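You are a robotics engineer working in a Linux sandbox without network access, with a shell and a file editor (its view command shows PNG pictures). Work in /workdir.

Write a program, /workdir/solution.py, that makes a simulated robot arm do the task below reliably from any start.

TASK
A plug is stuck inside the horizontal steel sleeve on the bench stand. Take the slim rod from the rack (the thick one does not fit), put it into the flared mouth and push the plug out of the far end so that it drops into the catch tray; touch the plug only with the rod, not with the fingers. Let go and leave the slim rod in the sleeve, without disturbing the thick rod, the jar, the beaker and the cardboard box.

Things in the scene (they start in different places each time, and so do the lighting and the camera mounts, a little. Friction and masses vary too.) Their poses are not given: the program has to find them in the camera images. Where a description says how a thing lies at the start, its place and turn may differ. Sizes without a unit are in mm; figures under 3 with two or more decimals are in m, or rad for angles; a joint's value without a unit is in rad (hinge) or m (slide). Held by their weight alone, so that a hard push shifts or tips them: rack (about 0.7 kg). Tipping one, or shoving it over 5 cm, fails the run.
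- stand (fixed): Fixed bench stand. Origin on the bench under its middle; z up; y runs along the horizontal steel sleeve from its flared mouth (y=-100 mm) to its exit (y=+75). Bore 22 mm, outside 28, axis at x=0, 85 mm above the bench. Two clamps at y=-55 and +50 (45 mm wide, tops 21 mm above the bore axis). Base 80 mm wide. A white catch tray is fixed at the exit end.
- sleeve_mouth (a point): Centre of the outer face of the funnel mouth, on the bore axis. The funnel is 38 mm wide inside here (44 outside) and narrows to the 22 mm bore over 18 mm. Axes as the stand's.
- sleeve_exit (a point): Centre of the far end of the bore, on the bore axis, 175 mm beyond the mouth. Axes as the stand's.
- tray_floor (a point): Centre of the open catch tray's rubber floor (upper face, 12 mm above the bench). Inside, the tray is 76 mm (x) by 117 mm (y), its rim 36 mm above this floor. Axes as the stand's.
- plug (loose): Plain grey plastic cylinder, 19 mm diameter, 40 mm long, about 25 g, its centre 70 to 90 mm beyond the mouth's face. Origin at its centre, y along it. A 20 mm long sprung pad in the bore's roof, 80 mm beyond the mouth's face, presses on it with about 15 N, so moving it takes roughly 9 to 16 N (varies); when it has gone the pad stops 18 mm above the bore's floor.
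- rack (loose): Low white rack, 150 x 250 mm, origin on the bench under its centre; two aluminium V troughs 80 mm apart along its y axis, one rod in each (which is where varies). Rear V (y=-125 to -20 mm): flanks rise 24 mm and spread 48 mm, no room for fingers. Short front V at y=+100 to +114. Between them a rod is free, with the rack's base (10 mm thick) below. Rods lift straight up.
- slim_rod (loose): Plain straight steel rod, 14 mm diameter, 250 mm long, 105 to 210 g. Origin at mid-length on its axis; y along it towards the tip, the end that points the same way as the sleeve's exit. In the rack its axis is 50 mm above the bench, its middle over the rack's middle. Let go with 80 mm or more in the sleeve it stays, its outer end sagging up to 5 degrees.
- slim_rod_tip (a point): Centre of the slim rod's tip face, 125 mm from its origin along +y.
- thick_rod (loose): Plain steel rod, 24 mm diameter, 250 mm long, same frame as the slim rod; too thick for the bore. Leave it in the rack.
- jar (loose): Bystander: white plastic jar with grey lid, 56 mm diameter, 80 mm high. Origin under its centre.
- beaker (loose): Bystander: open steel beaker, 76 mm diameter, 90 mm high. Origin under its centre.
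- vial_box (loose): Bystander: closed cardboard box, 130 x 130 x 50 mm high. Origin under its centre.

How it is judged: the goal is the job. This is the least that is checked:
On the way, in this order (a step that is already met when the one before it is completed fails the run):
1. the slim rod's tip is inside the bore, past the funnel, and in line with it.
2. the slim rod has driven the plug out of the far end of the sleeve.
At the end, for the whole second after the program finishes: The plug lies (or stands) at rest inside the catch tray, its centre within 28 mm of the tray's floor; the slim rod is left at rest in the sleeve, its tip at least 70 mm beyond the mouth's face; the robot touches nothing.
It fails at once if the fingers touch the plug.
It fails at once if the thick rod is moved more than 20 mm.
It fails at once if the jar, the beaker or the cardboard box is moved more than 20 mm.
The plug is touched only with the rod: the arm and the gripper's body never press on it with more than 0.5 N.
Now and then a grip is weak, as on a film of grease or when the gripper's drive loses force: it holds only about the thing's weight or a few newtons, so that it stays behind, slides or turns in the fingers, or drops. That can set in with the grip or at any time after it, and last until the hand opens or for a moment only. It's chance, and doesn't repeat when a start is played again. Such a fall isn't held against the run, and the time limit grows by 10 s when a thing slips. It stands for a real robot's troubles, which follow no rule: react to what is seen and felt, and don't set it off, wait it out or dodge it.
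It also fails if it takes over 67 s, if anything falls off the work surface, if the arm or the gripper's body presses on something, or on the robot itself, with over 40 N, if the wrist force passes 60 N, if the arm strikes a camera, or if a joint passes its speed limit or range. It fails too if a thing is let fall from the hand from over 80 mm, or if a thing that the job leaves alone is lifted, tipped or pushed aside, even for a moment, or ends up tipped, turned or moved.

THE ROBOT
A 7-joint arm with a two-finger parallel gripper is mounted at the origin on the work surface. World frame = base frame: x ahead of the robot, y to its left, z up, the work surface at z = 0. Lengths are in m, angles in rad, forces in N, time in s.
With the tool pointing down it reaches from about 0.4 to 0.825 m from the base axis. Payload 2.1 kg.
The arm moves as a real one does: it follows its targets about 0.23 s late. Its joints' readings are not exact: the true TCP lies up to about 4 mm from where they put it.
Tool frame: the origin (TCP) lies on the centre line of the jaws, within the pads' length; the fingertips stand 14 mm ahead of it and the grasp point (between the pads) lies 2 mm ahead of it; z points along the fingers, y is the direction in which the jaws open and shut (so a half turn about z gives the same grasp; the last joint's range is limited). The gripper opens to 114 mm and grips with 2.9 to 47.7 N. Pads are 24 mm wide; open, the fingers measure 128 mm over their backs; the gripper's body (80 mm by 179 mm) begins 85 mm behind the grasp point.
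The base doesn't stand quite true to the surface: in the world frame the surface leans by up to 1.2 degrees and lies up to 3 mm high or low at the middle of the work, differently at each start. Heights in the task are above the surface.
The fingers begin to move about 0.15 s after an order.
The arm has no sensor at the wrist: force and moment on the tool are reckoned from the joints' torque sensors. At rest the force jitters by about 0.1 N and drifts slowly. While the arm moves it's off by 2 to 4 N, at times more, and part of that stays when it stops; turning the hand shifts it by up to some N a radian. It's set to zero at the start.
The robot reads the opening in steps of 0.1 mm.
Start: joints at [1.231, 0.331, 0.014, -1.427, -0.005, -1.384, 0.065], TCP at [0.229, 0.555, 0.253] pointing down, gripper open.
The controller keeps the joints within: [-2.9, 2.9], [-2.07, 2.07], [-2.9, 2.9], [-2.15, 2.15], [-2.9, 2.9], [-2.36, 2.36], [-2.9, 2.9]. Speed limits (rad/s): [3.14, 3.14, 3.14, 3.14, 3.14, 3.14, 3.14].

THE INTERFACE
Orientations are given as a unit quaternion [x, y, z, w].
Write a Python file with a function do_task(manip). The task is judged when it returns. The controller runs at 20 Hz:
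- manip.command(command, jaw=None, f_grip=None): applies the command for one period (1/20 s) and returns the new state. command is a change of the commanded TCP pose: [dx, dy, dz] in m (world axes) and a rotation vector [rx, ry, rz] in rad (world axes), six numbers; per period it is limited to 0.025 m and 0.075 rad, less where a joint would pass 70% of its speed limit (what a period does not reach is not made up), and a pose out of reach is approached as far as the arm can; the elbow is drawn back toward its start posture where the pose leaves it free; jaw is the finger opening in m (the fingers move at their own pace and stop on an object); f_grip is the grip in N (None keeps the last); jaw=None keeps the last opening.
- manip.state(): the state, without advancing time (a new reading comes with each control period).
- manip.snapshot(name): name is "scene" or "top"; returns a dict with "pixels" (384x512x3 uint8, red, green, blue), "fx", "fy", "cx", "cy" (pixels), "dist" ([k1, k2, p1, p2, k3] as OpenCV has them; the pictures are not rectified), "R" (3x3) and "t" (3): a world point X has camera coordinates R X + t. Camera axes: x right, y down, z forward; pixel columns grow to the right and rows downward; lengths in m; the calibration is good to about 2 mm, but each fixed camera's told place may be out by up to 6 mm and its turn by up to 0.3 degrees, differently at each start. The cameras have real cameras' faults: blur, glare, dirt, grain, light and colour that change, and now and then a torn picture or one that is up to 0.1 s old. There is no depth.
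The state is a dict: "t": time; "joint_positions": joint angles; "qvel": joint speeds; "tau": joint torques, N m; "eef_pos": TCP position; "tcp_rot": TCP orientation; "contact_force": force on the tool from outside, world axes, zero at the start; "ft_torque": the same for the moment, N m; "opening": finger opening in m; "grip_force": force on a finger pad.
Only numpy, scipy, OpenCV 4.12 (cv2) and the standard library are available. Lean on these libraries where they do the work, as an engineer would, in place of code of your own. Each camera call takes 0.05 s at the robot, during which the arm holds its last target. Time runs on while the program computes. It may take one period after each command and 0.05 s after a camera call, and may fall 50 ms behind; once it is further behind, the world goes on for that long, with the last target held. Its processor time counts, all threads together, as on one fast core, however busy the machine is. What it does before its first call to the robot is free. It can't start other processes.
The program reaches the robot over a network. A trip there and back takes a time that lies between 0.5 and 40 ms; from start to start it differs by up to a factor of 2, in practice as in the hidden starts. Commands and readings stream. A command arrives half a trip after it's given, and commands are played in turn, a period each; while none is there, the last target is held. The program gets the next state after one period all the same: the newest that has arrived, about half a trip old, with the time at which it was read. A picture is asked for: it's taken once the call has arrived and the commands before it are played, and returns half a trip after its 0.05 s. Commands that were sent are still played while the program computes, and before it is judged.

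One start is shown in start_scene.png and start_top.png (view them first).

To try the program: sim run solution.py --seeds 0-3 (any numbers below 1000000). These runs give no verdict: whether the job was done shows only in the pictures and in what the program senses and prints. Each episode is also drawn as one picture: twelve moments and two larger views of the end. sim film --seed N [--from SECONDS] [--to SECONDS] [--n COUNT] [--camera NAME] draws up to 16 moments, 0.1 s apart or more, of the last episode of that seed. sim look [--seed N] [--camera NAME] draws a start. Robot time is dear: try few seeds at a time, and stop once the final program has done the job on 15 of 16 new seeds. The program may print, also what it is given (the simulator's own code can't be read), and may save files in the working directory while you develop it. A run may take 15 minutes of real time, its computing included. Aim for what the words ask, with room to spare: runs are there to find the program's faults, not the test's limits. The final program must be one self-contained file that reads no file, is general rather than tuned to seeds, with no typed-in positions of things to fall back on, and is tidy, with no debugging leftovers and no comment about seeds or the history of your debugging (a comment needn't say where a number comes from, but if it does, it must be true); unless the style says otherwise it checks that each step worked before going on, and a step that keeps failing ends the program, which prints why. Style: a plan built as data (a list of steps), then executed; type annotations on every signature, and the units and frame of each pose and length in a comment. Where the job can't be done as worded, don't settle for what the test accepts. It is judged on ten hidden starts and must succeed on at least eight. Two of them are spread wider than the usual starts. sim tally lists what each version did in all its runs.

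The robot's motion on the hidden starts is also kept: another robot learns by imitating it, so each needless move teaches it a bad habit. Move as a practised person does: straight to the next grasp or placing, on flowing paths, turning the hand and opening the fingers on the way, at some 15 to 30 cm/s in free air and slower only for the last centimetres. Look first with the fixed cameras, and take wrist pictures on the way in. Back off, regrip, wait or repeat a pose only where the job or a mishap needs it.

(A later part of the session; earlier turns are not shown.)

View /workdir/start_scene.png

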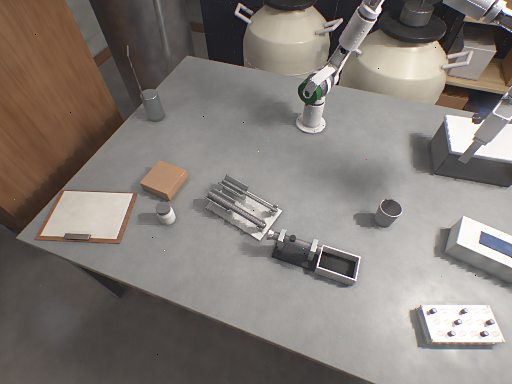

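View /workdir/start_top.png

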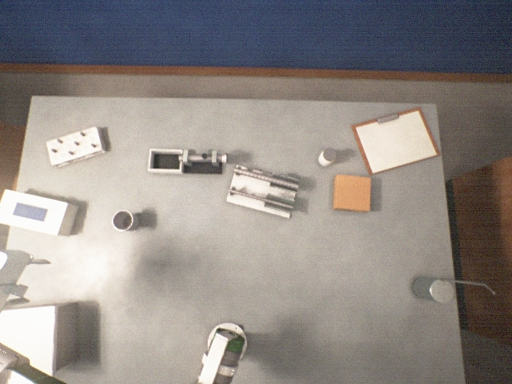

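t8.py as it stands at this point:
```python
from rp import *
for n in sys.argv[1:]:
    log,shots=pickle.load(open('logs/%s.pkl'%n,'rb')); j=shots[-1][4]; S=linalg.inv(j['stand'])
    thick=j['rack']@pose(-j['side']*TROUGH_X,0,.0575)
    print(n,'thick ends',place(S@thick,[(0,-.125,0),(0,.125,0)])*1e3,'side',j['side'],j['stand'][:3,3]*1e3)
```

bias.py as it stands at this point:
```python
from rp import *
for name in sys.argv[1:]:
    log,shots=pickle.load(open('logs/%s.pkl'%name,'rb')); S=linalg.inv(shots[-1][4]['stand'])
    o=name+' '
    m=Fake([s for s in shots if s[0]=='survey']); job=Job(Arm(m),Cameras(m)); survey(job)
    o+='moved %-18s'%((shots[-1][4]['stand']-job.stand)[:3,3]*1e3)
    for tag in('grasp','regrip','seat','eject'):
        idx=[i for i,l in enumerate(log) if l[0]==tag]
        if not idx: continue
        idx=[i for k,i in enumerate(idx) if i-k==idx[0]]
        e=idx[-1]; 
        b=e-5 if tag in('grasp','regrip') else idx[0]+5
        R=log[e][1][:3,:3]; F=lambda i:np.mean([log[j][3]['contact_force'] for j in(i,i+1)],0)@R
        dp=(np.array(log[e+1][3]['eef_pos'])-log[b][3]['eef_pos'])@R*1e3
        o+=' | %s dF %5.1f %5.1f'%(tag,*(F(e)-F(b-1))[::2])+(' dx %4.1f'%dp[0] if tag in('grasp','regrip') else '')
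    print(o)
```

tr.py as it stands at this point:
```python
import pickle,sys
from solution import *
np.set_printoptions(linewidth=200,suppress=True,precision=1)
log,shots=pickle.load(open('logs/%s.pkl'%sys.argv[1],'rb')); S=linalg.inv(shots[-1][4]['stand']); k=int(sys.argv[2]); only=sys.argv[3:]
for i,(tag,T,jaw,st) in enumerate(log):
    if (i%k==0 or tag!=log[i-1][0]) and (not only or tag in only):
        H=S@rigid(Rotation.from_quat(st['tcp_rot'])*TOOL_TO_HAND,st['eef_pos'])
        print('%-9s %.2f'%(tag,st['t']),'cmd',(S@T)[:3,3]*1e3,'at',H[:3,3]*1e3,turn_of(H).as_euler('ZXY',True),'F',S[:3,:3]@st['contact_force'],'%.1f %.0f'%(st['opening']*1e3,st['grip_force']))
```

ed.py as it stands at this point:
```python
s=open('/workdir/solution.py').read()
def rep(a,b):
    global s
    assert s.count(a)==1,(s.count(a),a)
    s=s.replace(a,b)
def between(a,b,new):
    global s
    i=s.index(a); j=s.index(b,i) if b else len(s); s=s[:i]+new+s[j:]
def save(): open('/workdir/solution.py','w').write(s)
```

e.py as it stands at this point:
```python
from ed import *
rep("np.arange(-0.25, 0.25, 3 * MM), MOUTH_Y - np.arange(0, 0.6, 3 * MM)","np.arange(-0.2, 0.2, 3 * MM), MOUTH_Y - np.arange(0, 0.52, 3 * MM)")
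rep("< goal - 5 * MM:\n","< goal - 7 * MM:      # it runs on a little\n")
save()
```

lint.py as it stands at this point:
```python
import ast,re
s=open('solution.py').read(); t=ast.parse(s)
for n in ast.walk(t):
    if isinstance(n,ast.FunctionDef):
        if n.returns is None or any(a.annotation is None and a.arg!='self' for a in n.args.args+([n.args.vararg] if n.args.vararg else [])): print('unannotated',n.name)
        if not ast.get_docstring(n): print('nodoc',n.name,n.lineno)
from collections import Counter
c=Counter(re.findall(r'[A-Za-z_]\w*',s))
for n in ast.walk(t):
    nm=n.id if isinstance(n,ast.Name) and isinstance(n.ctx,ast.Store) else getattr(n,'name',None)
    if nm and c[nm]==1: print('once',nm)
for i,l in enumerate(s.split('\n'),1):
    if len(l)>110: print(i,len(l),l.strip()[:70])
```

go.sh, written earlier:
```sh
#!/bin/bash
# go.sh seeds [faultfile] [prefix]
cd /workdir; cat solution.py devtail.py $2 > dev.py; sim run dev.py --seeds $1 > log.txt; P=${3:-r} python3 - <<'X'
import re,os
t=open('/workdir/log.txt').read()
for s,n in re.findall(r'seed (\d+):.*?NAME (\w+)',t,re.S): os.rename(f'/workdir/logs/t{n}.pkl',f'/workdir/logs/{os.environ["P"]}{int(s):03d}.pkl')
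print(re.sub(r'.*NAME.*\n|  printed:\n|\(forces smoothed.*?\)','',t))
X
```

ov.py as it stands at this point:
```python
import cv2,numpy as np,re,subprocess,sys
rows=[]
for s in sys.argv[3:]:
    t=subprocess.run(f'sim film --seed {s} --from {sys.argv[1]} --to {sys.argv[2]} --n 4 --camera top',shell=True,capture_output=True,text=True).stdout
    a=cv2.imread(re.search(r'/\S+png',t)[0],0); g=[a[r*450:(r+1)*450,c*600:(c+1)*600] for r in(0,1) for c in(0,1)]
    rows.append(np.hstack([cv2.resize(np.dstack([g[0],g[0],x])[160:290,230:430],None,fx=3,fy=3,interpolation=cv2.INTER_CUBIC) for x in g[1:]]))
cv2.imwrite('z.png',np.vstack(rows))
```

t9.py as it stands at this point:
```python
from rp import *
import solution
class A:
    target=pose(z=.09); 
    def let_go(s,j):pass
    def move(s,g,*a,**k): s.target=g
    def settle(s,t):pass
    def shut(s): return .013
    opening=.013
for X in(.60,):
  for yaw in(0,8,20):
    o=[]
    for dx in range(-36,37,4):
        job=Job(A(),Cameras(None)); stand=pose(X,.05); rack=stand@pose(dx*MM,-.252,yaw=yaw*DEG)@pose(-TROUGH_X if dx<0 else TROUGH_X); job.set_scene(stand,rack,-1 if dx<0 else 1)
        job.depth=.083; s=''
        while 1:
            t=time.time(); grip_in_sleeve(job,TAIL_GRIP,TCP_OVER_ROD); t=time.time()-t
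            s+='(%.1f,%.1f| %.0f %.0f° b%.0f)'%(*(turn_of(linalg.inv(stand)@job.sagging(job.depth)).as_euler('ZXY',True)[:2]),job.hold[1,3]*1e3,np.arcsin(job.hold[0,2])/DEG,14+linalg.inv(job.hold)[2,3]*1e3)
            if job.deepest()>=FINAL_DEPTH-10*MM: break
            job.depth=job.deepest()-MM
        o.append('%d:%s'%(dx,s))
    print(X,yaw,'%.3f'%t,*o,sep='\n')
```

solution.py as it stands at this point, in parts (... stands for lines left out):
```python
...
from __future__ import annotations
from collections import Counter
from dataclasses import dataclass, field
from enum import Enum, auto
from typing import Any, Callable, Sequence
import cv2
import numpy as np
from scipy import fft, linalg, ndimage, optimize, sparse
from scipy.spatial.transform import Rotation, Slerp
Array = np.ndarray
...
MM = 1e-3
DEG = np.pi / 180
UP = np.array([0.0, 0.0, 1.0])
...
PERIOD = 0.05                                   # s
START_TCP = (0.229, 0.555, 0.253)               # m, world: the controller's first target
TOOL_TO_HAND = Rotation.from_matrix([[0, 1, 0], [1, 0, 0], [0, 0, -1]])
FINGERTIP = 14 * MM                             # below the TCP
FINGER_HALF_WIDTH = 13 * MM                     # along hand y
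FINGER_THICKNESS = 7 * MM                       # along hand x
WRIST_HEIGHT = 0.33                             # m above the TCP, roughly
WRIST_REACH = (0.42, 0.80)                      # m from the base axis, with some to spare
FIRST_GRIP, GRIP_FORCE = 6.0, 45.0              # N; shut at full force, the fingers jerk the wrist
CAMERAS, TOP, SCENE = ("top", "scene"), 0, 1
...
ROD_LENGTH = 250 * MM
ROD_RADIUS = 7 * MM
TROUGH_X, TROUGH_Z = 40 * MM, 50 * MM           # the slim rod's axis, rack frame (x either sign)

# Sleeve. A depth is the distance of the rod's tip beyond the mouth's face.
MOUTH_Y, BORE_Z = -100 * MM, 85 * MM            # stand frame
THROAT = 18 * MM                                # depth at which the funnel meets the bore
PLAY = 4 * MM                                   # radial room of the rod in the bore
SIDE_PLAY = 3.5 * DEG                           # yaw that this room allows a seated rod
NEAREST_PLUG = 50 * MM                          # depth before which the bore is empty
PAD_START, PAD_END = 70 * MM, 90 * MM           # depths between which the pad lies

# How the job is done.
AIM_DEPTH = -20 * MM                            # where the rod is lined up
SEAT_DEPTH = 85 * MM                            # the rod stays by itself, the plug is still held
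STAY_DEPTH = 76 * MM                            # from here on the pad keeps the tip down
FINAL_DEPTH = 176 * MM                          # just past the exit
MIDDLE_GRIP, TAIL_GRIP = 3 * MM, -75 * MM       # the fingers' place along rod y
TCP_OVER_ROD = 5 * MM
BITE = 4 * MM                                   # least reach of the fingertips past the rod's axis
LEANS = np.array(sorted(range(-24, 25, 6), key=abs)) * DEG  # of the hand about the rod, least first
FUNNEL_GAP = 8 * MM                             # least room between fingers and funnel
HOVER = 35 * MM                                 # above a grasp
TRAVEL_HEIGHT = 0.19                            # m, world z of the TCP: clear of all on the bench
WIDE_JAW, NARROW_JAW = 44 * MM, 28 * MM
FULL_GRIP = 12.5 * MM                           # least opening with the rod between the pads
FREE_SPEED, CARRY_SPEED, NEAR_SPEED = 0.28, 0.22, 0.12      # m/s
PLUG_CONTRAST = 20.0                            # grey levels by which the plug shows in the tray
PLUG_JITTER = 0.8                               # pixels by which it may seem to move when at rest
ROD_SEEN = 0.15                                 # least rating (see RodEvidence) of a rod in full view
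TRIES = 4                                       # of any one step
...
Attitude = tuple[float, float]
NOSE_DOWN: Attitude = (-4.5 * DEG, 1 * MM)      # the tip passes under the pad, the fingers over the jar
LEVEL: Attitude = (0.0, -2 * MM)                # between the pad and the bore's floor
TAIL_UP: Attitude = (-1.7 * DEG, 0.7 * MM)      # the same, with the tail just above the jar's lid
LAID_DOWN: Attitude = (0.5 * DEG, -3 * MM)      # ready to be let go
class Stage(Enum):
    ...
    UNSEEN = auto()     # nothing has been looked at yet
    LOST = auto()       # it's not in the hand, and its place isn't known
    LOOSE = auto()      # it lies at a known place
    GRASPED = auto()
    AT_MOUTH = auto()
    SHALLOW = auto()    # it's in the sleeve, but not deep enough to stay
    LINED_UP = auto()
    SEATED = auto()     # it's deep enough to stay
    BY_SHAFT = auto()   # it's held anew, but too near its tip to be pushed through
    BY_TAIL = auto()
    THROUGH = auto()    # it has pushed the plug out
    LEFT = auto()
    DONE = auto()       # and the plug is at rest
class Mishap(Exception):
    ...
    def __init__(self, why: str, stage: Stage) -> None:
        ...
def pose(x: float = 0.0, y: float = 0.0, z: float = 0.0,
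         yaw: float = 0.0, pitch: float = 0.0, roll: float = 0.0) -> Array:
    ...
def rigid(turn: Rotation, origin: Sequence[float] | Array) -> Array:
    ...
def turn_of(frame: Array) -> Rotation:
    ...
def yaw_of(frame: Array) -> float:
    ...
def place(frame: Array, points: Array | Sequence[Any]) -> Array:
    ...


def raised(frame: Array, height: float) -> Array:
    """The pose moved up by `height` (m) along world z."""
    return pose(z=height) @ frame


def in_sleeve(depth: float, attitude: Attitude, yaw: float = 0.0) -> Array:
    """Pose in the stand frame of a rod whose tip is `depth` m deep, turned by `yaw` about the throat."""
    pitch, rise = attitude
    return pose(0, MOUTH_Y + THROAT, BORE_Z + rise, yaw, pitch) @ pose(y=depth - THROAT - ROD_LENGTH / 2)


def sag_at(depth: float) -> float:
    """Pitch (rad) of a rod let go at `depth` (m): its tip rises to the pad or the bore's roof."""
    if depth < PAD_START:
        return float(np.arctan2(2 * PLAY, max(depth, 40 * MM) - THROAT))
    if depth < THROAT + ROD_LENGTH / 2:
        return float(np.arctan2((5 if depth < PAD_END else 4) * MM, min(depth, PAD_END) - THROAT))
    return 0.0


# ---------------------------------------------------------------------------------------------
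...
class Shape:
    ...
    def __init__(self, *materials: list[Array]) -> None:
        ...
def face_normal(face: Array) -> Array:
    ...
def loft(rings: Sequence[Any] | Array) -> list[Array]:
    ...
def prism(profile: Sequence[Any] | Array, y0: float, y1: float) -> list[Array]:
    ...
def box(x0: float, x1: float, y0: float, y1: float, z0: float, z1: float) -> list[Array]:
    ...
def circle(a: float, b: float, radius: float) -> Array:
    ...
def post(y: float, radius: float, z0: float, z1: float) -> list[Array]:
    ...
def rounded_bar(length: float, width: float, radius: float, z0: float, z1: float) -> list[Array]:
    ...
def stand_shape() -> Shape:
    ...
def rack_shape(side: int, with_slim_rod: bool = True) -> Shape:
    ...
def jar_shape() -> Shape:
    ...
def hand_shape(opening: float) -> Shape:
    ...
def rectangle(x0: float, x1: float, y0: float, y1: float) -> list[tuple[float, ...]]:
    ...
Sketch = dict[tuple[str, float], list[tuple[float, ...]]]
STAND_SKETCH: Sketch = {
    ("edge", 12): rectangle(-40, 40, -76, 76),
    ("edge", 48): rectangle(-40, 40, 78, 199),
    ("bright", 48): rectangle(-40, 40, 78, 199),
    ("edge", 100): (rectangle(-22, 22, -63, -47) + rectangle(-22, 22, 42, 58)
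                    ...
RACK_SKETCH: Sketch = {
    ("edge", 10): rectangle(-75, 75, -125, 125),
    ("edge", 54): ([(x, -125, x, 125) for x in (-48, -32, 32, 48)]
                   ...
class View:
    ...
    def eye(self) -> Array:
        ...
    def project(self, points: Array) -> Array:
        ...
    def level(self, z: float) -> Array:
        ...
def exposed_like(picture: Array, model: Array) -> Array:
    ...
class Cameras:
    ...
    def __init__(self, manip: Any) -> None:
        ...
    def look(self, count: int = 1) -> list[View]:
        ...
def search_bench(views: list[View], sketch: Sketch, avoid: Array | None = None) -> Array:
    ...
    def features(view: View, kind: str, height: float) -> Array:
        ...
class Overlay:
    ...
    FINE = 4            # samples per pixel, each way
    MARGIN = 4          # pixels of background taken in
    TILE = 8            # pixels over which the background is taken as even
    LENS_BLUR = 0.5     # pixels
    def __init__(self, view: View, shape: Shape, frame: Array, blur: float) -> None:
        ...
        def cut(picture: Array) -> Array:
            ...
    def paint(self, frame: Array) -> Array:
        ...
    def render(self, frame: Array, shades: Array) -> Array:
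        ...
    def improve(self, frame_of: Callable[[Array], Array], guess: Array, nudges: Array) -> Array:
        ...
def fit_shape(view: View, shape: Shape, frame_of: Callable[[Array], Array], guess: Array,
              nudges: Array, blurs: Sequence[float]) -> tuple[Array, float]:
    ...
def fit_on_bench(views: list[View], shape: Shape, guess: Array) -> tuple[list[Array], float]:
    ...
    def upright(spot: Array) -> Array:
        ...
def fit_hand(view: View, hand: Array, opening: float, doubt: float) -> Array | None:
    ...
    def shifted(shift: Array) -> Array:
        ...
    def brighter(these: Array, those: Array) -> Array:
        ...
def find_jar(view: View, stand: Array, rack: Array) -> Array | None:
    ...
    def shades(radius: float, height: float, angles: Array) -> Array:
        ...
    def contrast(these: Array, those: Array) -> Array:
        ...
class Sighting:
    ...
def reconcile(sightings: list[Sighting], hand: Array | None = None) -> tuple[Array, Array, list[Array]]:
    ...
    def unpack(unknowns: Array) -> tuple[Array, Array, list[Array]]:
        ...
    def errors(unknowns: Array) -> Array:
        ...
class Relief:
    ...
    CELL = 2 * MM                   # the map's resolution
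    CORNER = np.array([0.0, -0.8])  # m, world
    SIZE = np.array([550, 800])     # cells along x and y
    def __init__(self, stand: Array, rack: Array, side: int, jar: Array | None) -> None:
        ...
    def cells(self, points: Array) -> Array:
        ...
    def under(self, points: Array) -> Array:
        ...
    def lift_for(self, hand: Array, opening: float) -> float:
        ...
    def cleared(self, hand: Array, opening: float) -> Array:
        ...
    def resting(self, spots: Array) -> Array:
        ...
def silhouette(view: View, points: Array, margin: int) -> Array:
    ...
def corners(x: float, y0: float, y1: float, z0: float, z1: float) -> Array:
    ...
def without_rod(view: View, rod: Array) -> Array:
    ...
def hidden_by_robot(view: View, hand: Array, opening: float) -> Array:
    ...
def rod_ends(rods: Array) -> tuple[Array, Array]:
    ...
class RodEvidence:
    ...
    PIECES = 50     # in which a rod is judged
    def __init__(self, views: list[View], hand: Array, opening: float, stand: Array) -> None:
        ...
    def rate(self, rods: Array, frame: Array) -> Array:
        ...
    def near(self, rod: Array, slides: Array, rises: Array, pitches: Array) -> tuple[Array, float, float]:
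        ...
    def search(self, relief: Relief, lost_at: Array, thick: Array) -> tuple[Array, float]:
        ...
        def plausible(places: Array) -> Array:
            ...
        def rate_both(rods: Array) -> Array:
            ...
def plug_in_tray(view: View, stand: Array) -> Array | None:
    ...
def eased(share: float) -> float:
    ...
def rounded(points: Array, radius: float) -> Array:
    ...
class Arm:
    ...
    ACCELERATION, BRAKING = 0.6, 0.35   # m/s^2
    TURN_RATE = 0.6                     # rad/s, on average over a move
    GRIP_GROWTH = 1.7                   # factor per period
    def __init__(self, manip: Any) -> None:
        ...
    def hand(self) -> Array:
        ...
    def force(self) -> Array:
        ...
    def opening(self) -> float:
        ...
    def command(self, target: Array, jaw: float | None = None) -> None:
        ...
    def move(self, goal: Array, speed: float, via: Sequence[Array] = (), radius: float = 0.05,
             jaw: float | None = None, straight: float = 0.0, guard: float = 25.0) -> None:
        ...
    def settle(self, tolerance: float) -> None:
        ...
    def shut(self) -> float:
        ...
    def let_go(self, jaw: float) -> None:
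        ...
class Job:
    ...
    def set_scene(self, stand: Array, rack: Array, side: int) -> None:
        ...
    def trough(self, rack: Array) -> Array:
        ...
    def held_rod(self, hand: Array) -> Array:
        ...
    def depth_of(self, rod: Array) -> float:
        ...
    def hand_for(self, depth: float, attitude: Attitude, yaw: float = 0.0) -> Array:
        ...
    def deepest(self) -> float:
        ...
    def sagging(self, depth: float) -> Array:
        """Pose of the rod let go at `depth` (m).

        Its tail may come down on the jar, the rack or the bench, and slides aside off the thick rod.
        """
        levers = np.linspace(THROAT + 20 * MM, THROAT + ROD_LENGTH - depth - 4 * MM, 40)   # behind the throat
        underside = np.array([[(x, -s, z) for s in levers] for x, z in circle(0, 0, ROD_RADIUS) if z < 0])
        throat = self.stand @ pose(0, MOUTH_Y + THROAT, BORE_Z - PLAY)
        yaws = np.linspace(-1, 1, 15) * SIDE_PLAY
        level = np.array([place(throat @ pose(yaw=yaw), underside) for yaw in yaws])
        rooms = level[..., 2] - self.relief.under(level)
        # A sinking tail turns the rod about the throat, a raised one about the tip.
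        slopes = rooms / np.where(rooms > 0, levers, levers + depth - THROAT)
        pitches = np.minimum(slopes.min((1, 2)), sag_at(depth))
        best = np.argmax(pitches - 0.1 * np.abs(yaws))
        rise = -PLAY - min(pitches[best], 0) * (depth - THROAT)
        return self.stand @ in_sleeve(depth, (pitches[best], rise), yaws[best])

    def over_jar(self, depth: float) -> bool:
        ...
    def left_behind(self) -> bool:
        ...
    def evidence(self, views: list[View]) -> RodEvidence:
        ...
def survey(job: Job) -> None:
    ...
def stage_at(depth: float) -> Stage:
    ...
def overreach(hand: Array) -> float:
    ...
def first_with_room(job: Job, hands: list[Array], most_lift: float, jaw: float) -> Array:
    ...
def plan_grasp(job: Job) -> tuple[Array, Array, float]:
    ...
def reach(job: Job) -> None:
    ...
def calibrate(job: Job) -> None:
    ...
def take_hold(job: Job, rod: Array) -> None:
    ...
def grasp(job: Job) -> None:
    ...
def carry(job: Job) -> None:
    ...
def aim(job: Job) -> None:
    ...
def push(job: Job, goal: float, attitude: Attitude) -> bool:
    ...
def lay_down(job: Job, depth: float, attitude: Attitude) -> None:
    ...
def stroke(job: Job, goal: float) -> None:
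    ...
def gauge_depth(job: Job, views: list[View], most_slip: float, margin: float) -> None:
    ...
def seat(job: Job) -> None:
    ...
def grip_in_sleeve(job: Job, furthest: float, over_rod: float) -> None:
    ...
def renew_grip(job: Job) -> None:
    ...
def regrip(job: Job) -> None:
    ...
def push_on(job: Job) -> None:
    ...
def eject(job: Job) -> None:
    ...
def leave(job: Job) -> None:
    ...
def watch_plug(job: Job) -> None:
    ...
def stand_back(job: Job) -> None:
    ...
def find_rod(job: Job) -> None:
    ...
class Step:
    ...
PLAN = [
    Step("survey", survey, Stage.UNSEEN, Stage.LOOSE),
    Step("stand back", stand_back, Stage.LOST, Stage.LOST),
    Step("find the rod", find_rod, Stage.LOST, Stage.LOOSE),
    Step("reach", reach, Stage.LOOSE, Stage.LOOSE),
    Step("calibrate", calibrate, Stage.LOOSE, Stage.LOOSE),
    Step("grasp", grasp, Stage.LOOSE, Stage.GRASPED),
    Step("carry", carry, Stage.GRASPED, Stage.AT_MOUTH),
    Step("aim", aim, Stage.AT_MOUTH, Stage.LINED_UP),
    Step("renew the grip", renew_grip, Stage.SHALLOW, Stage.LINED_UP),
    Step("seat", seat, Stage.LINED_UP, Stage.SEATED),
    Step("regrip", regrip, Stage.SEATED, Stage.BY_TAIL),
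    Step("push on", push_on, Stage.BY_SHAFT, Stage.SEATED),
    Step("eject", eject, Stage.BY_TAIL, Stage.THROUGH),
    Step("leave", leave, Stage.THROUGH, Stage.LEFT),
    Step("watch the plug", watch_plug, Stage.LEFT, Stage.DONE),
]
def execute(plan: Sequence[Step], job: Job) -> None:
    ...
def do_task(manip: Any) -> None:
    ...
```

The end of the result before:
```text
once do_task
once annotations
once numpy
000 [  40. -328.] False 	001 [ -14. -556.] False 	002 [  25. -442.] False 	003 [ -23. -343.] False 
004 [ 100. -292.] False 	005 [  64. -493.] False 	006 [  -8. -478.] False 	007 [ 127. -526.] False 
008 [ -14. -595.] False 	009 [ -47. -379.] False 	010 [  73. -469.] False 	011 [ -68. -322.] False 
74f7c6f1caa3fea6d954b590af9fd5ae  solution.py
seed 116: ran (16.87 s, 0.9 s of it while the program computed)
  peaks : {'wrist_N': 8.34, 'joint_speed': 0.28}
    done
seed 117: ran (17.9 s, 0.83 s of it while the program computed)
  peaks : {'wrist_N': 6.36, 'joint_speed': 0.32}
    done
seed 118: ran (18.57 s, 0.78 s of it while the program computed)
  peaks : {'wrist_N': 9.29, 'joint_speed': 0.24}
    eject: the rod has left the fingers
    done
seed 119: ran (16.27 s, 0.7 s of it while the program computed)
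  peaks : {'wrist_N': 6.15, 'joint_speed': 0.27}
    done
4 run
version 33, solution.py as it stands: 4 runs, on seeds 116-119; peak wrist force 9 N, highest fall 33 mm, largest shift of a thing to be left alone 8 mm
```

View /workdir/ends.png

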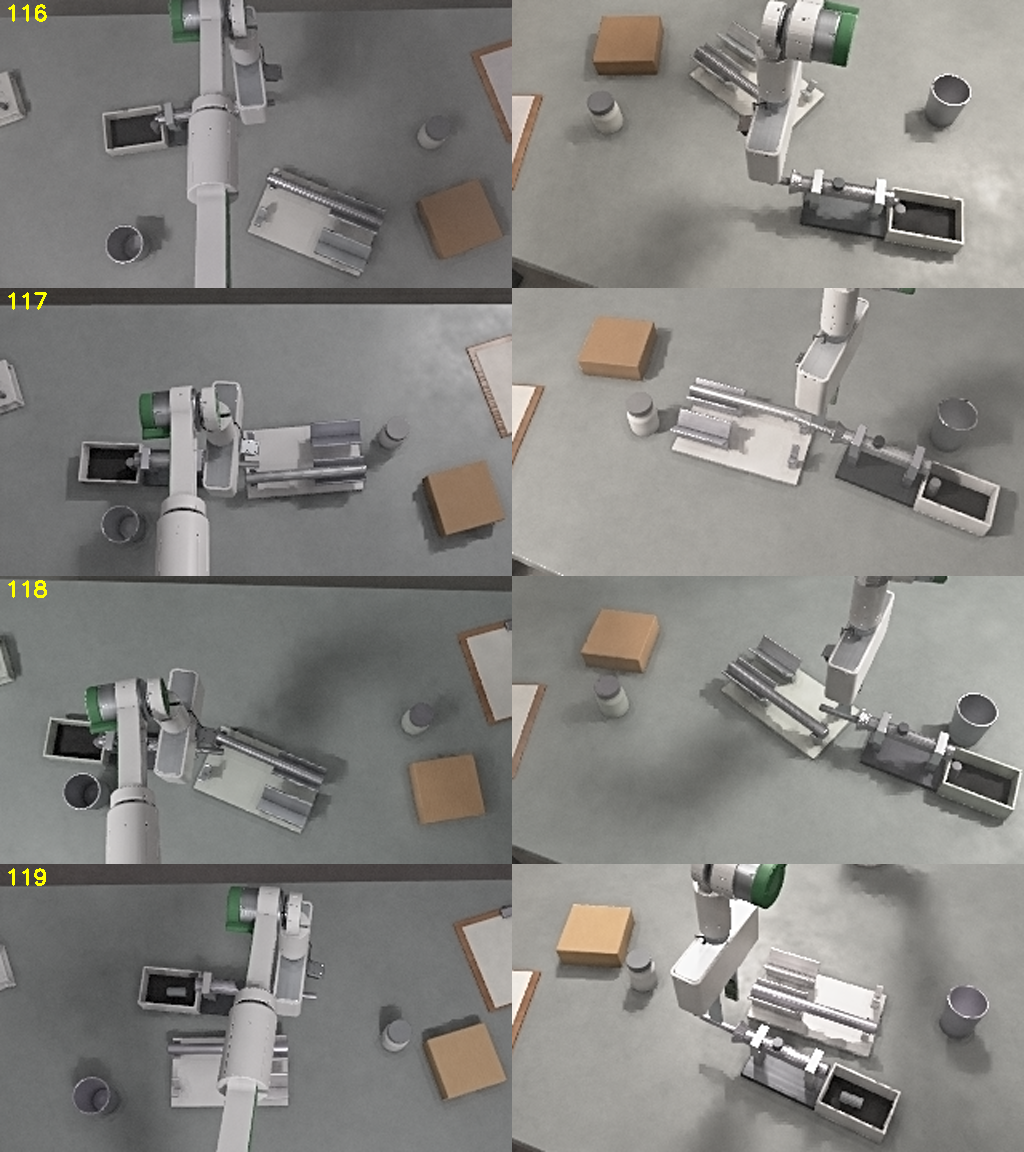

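```bash
cd /workdir && export OMP_NUM_THREADS=1 OPENBLAS_NUM_THREADS=1; sed -i 's/\[160:290,230:430\]/[160:300,190:390]/' ov.py; python3 ov.py 2 15.5 116 117 118 119; ./go.sh 118; sim tally | tail -2;  python3 t8.py r118; python3 bias.py r118; python3 tr.py r118 2 seat regrip eject push_on | cut -c1-140 | tail -n +16 | head -48
```

View /workdir/z.png

```text
seed 118: ran (19.04 s, 1.31 s of it while the program computed)
  peaks : {'wrist_N': 9.34, 'joint_speed': 0.24}
    eject: the rod has left the fingers
    done
seed 118 drawn, picture: /workdir/pics/film_89_118.png
1 run

version 33, solution.py as it stands: 4 runs, on seeds 116-119; peak wrist force 9 N, highest fall 33 mm, largest shift of a thing to be left alone 8 mm
version 34, dev.py: 1 runs, on seeds 118; peak wrist force 9 N, highest fall 28 mm, largest shift of a thing to be left alone 6 mm
r118 thick ends [[ -37.  -384.8   57.5]
 [  35.2 -145.4   57.5]] side -1 [556.8 210.6   0.3]
r118 moved [ 4.6  2.6 -0.6]   | grasp dF  -0.1   1.8 dx -0.9 | regrip dF  -2.0   1.4 dx -3.2 | seat dF  -0.7   0.8 | eject dF   3.5   2.4
seat      9.10 cmd [   0.  -139.7   95.6] at [  -0.5 -165.5   97.3] [-0.4 -5.4  0.2] F [ 0.  -8.8  0.5] 13.1 45
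seat      9.20 cmd [   0.  -133.6   95.1] at [  -0.5 -159.9   96.7] [-0.4 -5.5  0.2] F [-0.2 -9.7 -0.9] 13.1 45
seat      9.30 cmd [   0.  -128.5   94.7] at [  -0.7 -154.2   96.1] [-0.4 -5.5  0.3] F [ 1.1 -7.7 -1.1] 13.1 45
seat      9.40 cmd [   0.  -124.6   94.4] at [  -0.7 -148.3   95.6] [-0.4 -5.5  0.3] F [-1.1 -9.1  0.5] 13.1 45
seat      9.50 cmd [   0.  -121.9   94.2] at [  -0.6 -143.5   95.3] [-0.3 -5.5  0.3] F [-0.5 -9.   1. ] 13.1 45
seat      9.60 cmd [  -0.  -119.4   94. ] at [  -0.6 -139.8   95. ] [-0.3 -5.5  0.3] F [-0.8 -9.8  1.1] 13.1 45
seat      9.70 cmd [  -0.2 -138.5   94.8] at [  -0.5 -137.9   94.8] [-0.2 -5.3  0.3] F [-1.  -7.3 -0.7] 13.1 45
seat      9.80 cmd [  -1.8 -138.8   90. ] at [   0.3 -138.1   93.9] [-0.1 -4.7  0.2] F [-1.  -4.1 -1.1] 13.1 45
seat      9.90 cmd [  -2.9 -138.9   86.9] at [  -1.1 -138.4   91. ] [-0.8 -3.2  0.2] F [-0.8 -4.1 -0.5] 13.1 45
regrip    10.10 cmd [  -3.  -139.    86.5] at [  -3.4 -138.8   86.6] [-2.3 -0.5  0.1] F [-1.6 -3.1 -1.6] 13.1 45
regrip    10.20 cmd [  -3.  -139.    86.5] at [  -3.5 -138.8   86.2] [-2.6  0.1  0.1] F [-1.  -3.5 -1.8] 13.1 45
regrip    10.30 cmd [  -3.  -139.    86.5] at [  -1.2 -133.    86.4] [-3.1  0.9 -0.3] F [-0.1 -2.6  0.6] 21.5 0
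regrip    10.40 cmd [  -3.  -139.7   86.5] at [  -2.7 -130.8   86.5] [-2.9  1.  -0.2] F [ 0.5 -1.1 -0.6] 27.2 0
regrip    10.50 cmd [  -3.3 -145.1   86.4] at [  -3.3 -134.4   86.4] [-2.9  0.8 -0.1] F [-0.5 -0.5 -1.6] 27.9 0
regrip    10.60 cmd [  -3.9 -156.1   86.3] at [  -3.4 -139.4   86.2] [-2.9  0.8 -0.1] F [-0.1  0.6  0.6] 28.0 0
regrip    10.70 cmd [  -4.6 -170.3   86.2] at [  -3.1 -147.9   86. ] [-2.8  0.8 -0.2] F [-0.1 -0.8  1.1] 28.0 0
regrip    10.80 cmd [  -5.4 -184.6   86.1] at [  -3.6 -160.6   85.9] [-2.9  0.9 -0.1] F [ 0.4 -0.9  1.5] 28.0 0
regrip    10.90 cmd [  -6.  -197.4   86.1] at [  -4.4 -174.7   85.8] [-2.9  1.  -0.1] F [0.  0.3 0.3] 28.0 0
regrip    11.00 cmd [  -6.5 -207.    86.1] at [  -5.3 -188.1   85.8] [-3.   1.2 -0.1] F [-1.  -0.9 -0.4] 28.0 0
regrip    11.10 cmd [  -6.9 -213.3   86.1] at [  -6.  -199.8   85.7] [-3.1  1.4 -0. ] F [ 0.7 -0.5  0.3] 28.0 0
regrip    11.20 cmd [  -7.1 -216.5   86.1] at [  -6.7 -209.4   85.7] [-3.2  1.5 -0. ] F [-0.4 -0.1  1. ] 28.0 0
regrip    11.30 cmd [  -7.1 -216.9   86.1] at [  -7.2 -214.3   85.7] [-3.2  1.6  0. ] F [-1.1  0.6  0.5] 28.0 0
regrip    11.40 cmd [  -7.1 -216.9   86.1] at [  -8.3 -216.8   85.8] [-3.3  1.7  0.2] F [ 0.3  1.7 -0.6] 25.0 0
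regrip    11.50 cmd [  -7.1 -216.9   86.1] at [ -12.7 -216.8   85.3] [-2.9  1.6  0.8] F [-7.2 -1.3  5. ] 13.4 4
regrip    11.60 cmd [  -7.1 -216.9   86.1] at [ -10.5 -216.4   85.1] [-2.8  1.7  0.4] F [-2.3 -1.2  1.2] 11.4 6
eject     11.65 cmd [  -7.1 -216.9   86.1] at [ -10.5 -216.4   85. ] [-2.8  1.7  0.4] F [-3.4 -0.9  1.6] 11.1 10
eject     11.70 cmd [  -7.  -215.4   86.2] at [ -10.4 -216.4   85. ] [-2.8  1.7  0.4] F [-3.9 -0.6  1.5] 10.9 16
eject     11.80 cmd [  -5.4 -208.9   88.6] at [ -10.3 -216.3   85.1] [-2.9  1.6  0.4] F [-4.6 -0.7  2.2] 10.1 42
eject     11.90 cmd [  -2.4 -201.9   93.2] at [  -9.6 -216.1   85.5] [-2.8  1.3  0.4] F [-3.4 -1.8  0.7] 10.1 41
eject     12.00 cmd [  -0.2 -194.9   96.6] at [  -6.5 -216.    89.3] [-2.   0.4  0.2] F [-4.5 -3.9  1.2] 10.1 41
eject     12.10 cmd [  -0.  -187.9   97. ] at [  -2.1 -215.5   93.6] [-1.2 -0.5 -0.2] F [-1.5 -9.2 -2.7] 10.1 40
eject     12.20 cmd [   0.  -180.9   97. ] at [  -0.8 -210.8   95.7] [-0.9 -0.8 -0.2] F [-1.3 -9.1 -0.8] 10.2 38
eject     12.30 cmd [   0.  -173.9   97. ] at [  -0.  -192.6   96.2] [-0.4 -0.1 -0.2] F [-1.6 -1.3 -2.6] 10.2 37
eject     12.40 cmd [   0.  -166.9   97. ] at [   0.5 -175.9   97.1] [ 0.1  0.3 -0.3] F [ 0.1 -0.2 -2. ] 10.2 37
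eject     12.50 cmd [   0.  -159.9   97. ] at [   0.2 -170.8   97.5] [ 0.1  0.1 -0.2] F [-0.3 -0.6 -2.4] 10.2 37
eject     12.60 cmd [  -0.  -152.9   97. ] at [   0.  -164.1   97.3] [ 0.   0.1 -0.2] F [-1.3 -0.7 -2.8] 10.2 37
eject     12.70 cmd [   0.  -145.9   97. ] at [  -0.1 -157.5   97. ] [ 0.   0.1 -0.1] F [-0.4 -1.  -2.2] 10.2 37
eject     12.80 cmd [  -0. -139.   97.] at [  -0.2 -150.9   96.8] [-0.   0.  -0.1] F [-0.1  0.2 -2.4] 10.2 37
eject     12.90 cmd [   0.  -133.3   97. ] at [  -0.2 -144.2   96.6] [-0.  0. -0.] F [ 0.3 -1.3 -1.7] 10.2 37
eject     13.00 cmd [   0. -129.   97.] at [  -0.3 -138.1   96.6] [-0.  0. -0.] F [ 0.2 -1.3 -1.8] 10.2 37
eject     13.10 cmd [   0.  -125.8   97. ] at [  -0.3 -133.    96.5] [-0.  0. -0.] F [-0.1  0.3 -1.5] 10.2 37
eject     13.20 cmd [   0.  -123.3   97. ] at [  -0.  -129.4   97.3] [-0. -0. -0.] F [-0.9 -1.3  2.5] 7.7 32
eject     13.30 cmd [   0.  -125.    96.6] at [   0.6 -127.2   97.8] [-0.1  0.  -0.1] F [-0.3 -1.   2.8] 3.4 2
regrip    14.83 cmd [   0.1 -124.4  190.6] at [   0.3 -124.5  189.9] [-0.  -0.3 -0. ] F [ 1.  -1.  -0.2] 28.0 0
regrip    14.88 cmd [   0.1 -124.4  190.6] at [   0.2 -124.6  189.9] [-0.  -0.4 -0. ] F [ 1.4 -0.8  0.3] 28.0 0
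regrip    14.98 cmd [   0.1 -125.6  188. ] at [   0.1 -124.6  190. ] [-0.  -0.4  0. ] F [ 1.5 -0.8  0.3] 28.0 0
regrip    15.08 cmd [   0.1 -126.6  179.2] at [   0.5 -124.5  189.9] [ 0.  -0.3 -0.1] F [ 0.8 -1.1  1.2] 28.0 0
regrip    15.18 cmd [   0.1 -127.2  165.2] at [   2.2 -124.   186.2] [ 0.1 -0.2 -0.5] F [ 0.9 -0.9 -0.2] 28.0 0
```

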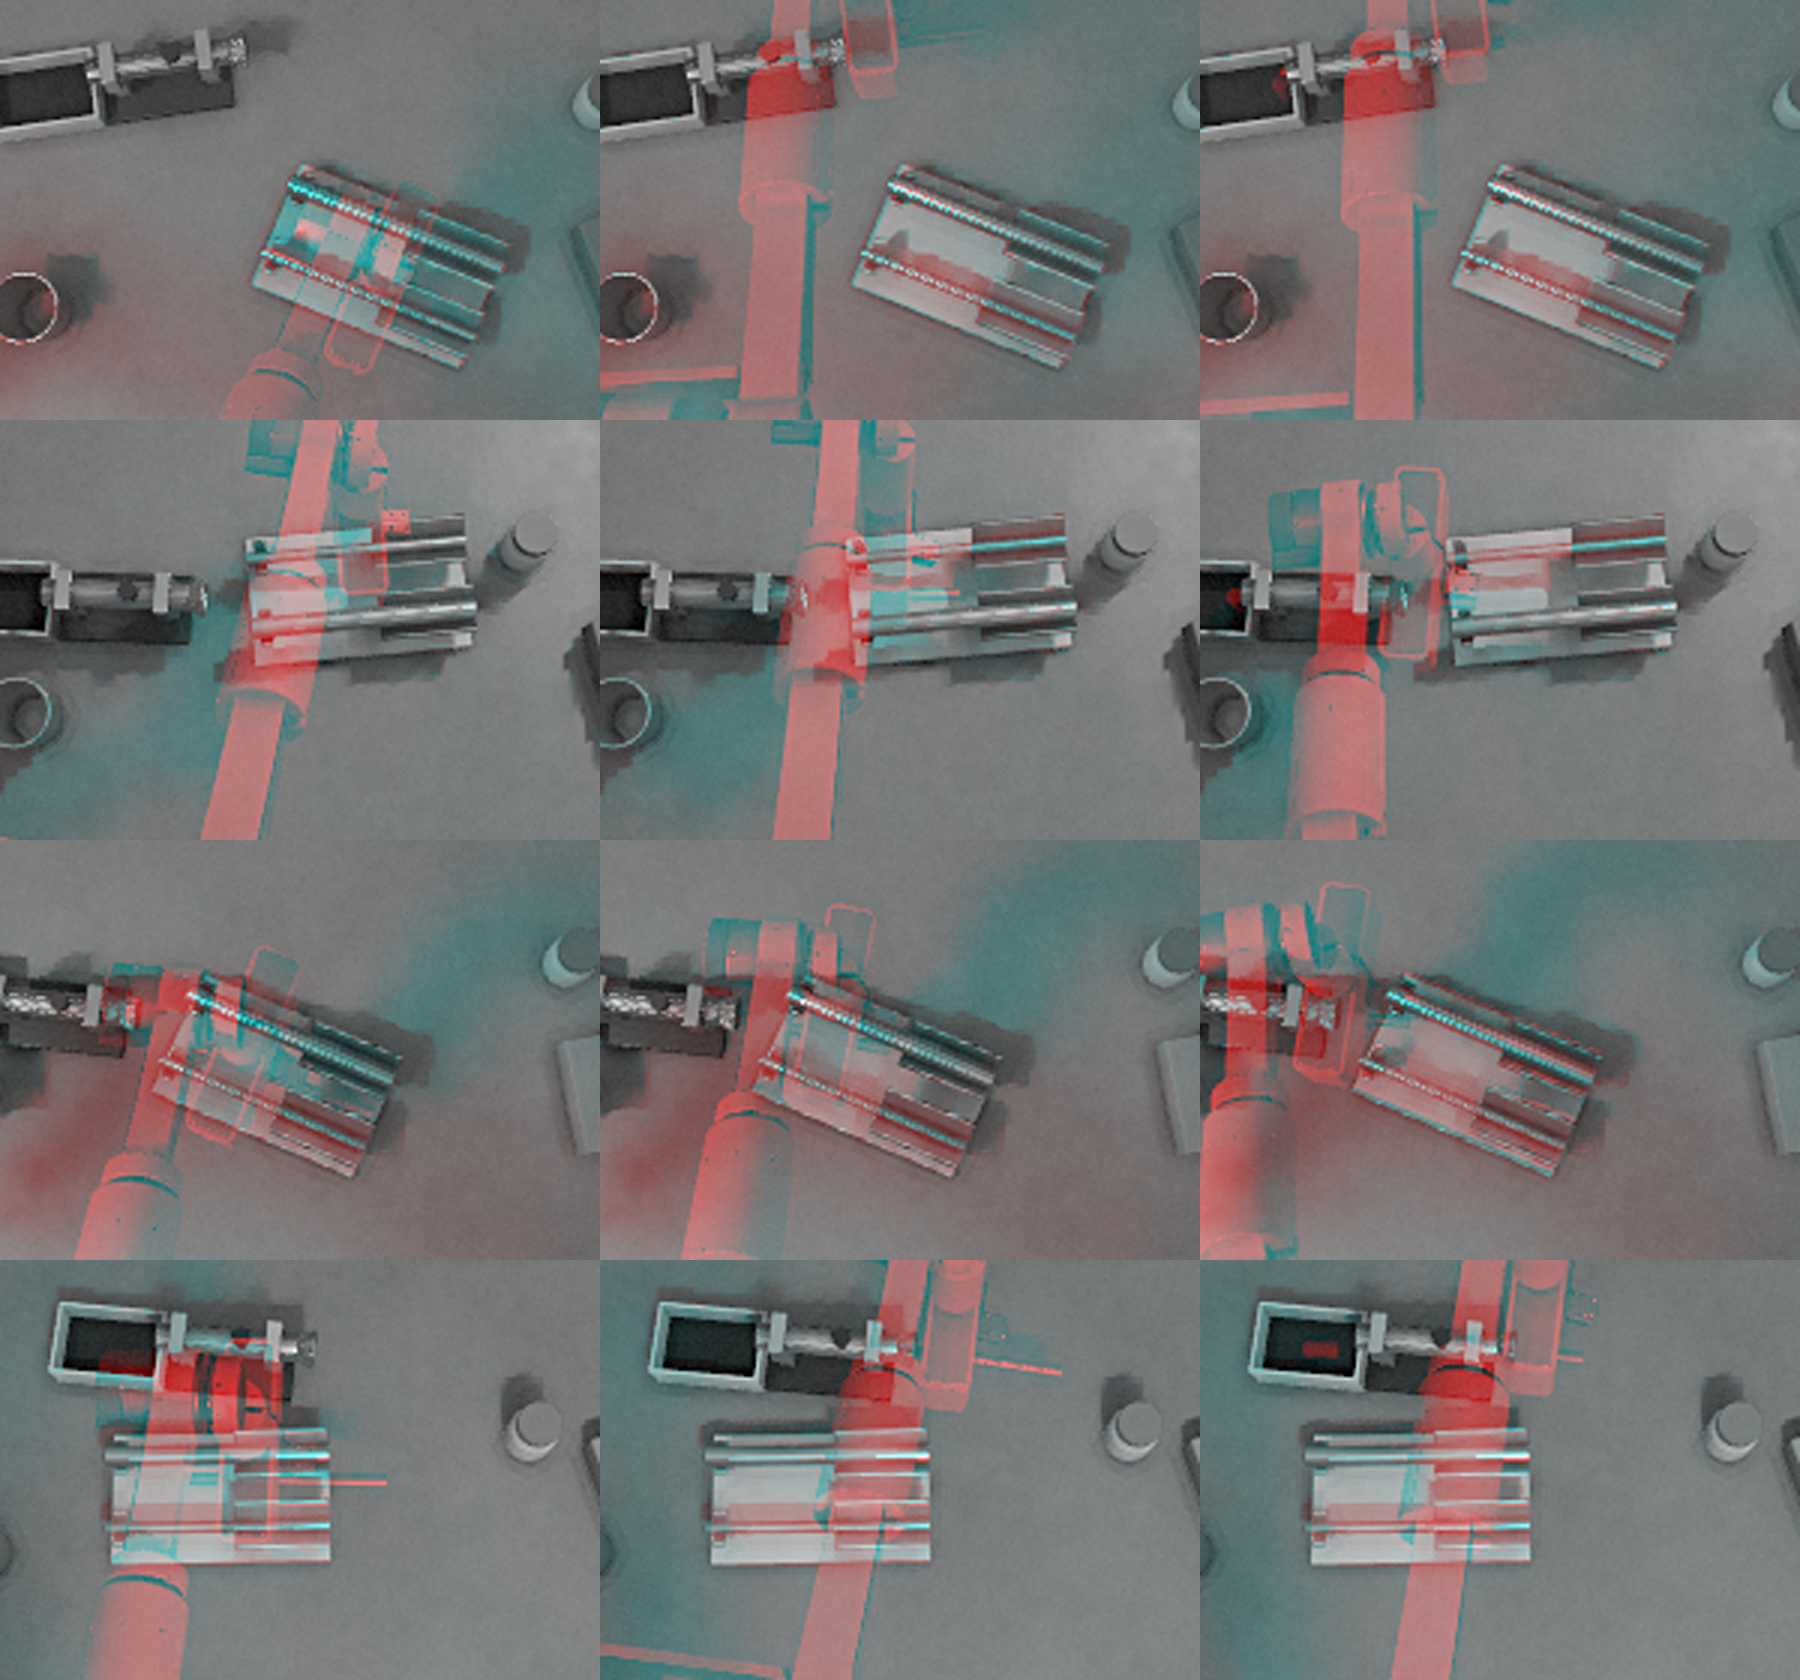

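```bash
cd /workdir && export OMP_NUM_THREADS=1 OPENBLAS_NUM_THREADS=1; cat > e.py <<'X'
from ed import *
between('def in_sleeve(','def sag_at(','''def in_sleeve(depth: float, attitude: Attitude, yaw: float = 0.0) -> Array:
    """Pose in the stand frame of a rod whose tip is `depth` m deep.

    It is turned by `yaw` (rad) about the middle of the part that is in the bore.
    """
    (pitch, rise), inside = attitude, depth - THROAT
    throat = pose(yaw * inside / 2, MOUTH_Y + THROAT, BORE_Z + rise, yaw, pitch)
    return throat @ pose(y=inside - ROD_LENGTH / 2)


''')
rep('''SIDE_PLAY = 3.5 * DEG                           # yaw that this room allows a seated rod
''','')
between('''        levers = np.linspace(THROAT + 20 * MM, THROAT + ROD_LENGTH - depth - 4''','''        rooms = level''','''        inside = depth - THROAT
        levers = np.linspace(THROAT + 20 * MM, ROD_LENGTH - inside - 4 * MM, 40)    # m behind the throat
        underside = np.array([[(x, ROD_LENGTH / 2 - inside - lever, z) for lever in levers]
                              for x, z in circle(0, 0, ROD_RADIUS) if z < 0])       # rod frame
        yaws = np.linspace(-1.7, 1.7, 21) * PLAY / max(inside, 50 * MM)
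        level = np.array([place(self.stand @ in_sleeve(depth, (0, -PLAY), yaw), underside) for yaw in yaws])
''')
rep("levers + depth - THROAT)","levers + inside)")
rep("min(pitches[best], 0) * (depth - THROAT)","min(pitches[best], 0) * inside")
save()
X
python3 e.py; python3 lint.py | grep -v nodoc; sed -i 's/for yaw in(0,8,20)/for yaw in(0,-17)/; s/range(-36,37,4)/range(-28,29,4)/' t9.py; python3 t9.py; ./go.sh 118,100; sim tally | tail -2; python3 tr.py r118 3 regrip eject push_on | cut -c1-140 | head -32
```

```text
once do_task
once annotations
once numpy
0.6
0
0.060
-28:(-0.0,4.4| -75 24° b6)
-24:(-0.0,4.4| -70 24° b4)
-20:(-0.0,4.4| -50 24° b4)(-0.0,0.0| -75 0° b9)
-16:(0.6,4.4| -40 24° b4)(-0.0,3.2| -75 -0° b5)
-12:(1.8,4.4| -40 24° b4)(0.6,3.2| -75 0° b5)
-8:(3.0,4.4| -40 24° b4)(1.9,3.2| -75 0° b5)
-4:(4.8,4.4| -40 24° b4)(3.1,3.2| -75 0° b5)
0:(-6.0,3.7| -60 -24° b4)(-0.0,0.0| -75 0° b9)
4:(-4.8,4.4| -40 -24° b4)(-3.1,3.2| -75 -0° b5)
8:(-3.0,4.4| -40 -24° b4)(-1.9,3.2| -75 -0° b5)
12:(-1.8,4.4| -40 -24° b4)(-0.6,3.2| -75 -0° b5)
16:(-0.6,4.4| -40 -24° b4)(-0.0,3.2| -75 -0° b5)
20:(-0.0,4.4| -50 -24° b4)(-0.0,0.0| -75 0° b9)
24:(-0.0,4.4| -70 -24° b4)
28:(-0.0,4.4| -75 -24° b6)
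0.6
-17
0.047
-28:(6.0,3.6| -75 6° b4)
-24:(5.4,3.1| -75 6° b4)
-20:(6.0,2.9| -75 6° b5)
-16:(4.8,2.5| -75 6° b5)
-12:(4.2,2.2| -75 6° b5)
-8:(6.0,2.2| -75 6° b5)
-4:(-6.0,3.2| -75 -18° b6)
0:(-6.0,4.4| -75 -24° b5)
4:(-4.8,4.4| -75 -24° b6)
8:(-4.2,4.4| -75 -18° b4)
12:(-3.0,4.4| -75 -18° b4)
16:(-1.8,4.4| -75 -18° b5)
20:(-0.6,4.4| -75 -18° b5)
24:(-0.0,4.4| -75 -18° b5)
28:(-0.0,4.4| -75 -6° b5)
seed 118: ran (15.35 s, 0.68 s of it while the program computed)
  peaks : {'wrist_N': 8.57, 'joint_speed': 0.24}
    done
seed 100: ran (17.42 s, 0.85 s of it while the program computed)
  peaks : {'wrist_N': 6.36, 'joint_speed': 0.29}
    done
seed 100 drawn, picture: /workdir/pics/film_91_100.png
seed 118 drawn, picture: /workdir/pics/film_91_118.png
2 run

version 35, dev.py: 2 runs, on seeds 100,118; peak wrist force 9 N, highest fall 31 mm, largest shift of a thing to be left alone 0 mm
The program as it stands hasn't run.
regrip    9.59 cmd [  -8.4 -138.8   86.5] at [  -7.9 -138.5   86.7] [-4.5 -0.3  0. ] F [-0.5 -3.8 -0.8] 13.1 45
regrip    9.74 cmd [  -8.4 -138.8   86.5] at [  -7.8 -136.8   86.3] [-5.3  0.6 -0.1] F [ 0.8 -2.7 -1.1] 16.0 0
regrip    9.89 cmd [  -8.5 -139.5   86.3] at [  -6.9 -130.6   86.6] [-5.3  1.  -0.4] F [ 1.1  0.2 -0.3] 27.2 0
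regrip    10.04 cmd [  -9.5 -149.9   83.7] at [  -8.3 -135.8   85.5] [-5.3  0.9 -0.6] F [ 0.6 -0.2 -0.1] 27.9 0
regrip    10.19 cmd [ -11.4 -170.9   81.6] at [  -9.3 -147.4   83.2] [-5.4  1.3 -2.6] F [ 0.9 -0.1  0.3] 28.0 0
regrip    10.34 cmd [ -14.3 -191.4   82.8] at [ -13.  -166.2   81.9] [-5.6  2.  -5.9] F [ 0.6 -0.2  0.2] 28.0 0
regrip    10.49 cmd [ -16.9 -204.9   81.4] at [ -15.3 -185.5   81.8] [ -5.7   3.  -10.3] F [-1.2 -0.8 -0.8] 28.0 0
regrip    10.64 cmd [ -18.2 -211.    80.5] at [ -18.  -200.5   80.8] [ -5.8   3.8 -14.2] F [-0.7  0.4 -0.6] 28.0 0
regrip    10.79 cmd [ -18.3 -211.4   80.4] at [ -19.6 -208.6   80.2] [ -5.8   4.3 -16.5] F [-0.9 -1.2  0.4] 28.0 0
regrip    10.94 cmd [ -18.3 -211.4   80.4] at [ -19.1 -211.8   80.1] [ -5.7   4.4 -17.5] F [-0.5 -0.7  1.1] 19.7 0
eject     11.09 cmd [ -18.3 -211.4   80.4] at [ -18.4 -212.1   80.3] [ -5.2   4.3 -17.9] F [ 0.1 -0.4  0.5] 13.6 10
eject     11.24 cmd [ -14.8 -203.7   83.2] at [ -18.5 -211.6   80.3] [ -5.3   4.2 -18. ] F [-0.4 -1.   0.8] 13.8 6
eject     11.39 cmd [  -5.5 -193.8   90.5] at [ -17.7 -209.2   82.5] [ -4.7   3.2 -17.8] F [-1.1 -1.6 -2.9] 13.0 45
eject     11.54 cmd [  -3.1 -183.4   92.4] at [ -11.3 -207.5   87.6] [ -2.6   0.8 -17.8] F [-0.6 -9.  -0.2] 13.0 45
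eject     11.69 cmd [  -3.1 -172.9   92.4] at [  -7.9 -192.2   89.9] [ -1.2   0.4 -17.8] F [-0.2 -1.1 -2.4] 13.0 45
eject     11.84 cmd [  -3.1 -162.4   92.4] at [  -5.8 -173.3   91. ] [  0.2   0.1 -17.9] F [ 0.2 -0.5 -3.1] 13.0 45
eject     11.99 cmd [  -3.1 -151.9   92.4] at [  -4.7 -163.3   91.4] [  0.1   0.  -17.9] F [-0.4 -1.1 -0.5] 13.0 45
eject     12.14 cmd [  -3.1 -141.4   92.4] at [  -4.  -153.4   91.7] [  0.1   0.  -18. ] F [ 0.2 -1.2 -1.7] 13.0 45
eject     12.29 cmd [  -3.1 -131.8   92.4] at [  -3.7 -143.4   91.8] [  0.   0. -18.] F [-1.3 -1.1 -2.8] 13.0 45
eject     12.44 cmd [  -3.1 -125.1   92.4] at [  -3.6 -134.1   91.8] [  0.   0. -18.] F [-0.6 -1.2 -2.1] 13.0 45
eject     12.59 cmd [  -3.1 -120.9   92.4] at [  -3.5 -127.1   91.8] [  0.   0. -18.] F [-1.7 -1.2 -2.5] 13.0 45
eject     12.74 cmd [  -3.1 -122.    92. ] at [  -3.4 -122.7   92. ] [  0.   0. -18.] F [-1.3 -0.8 -2. ] 13.0 45
```

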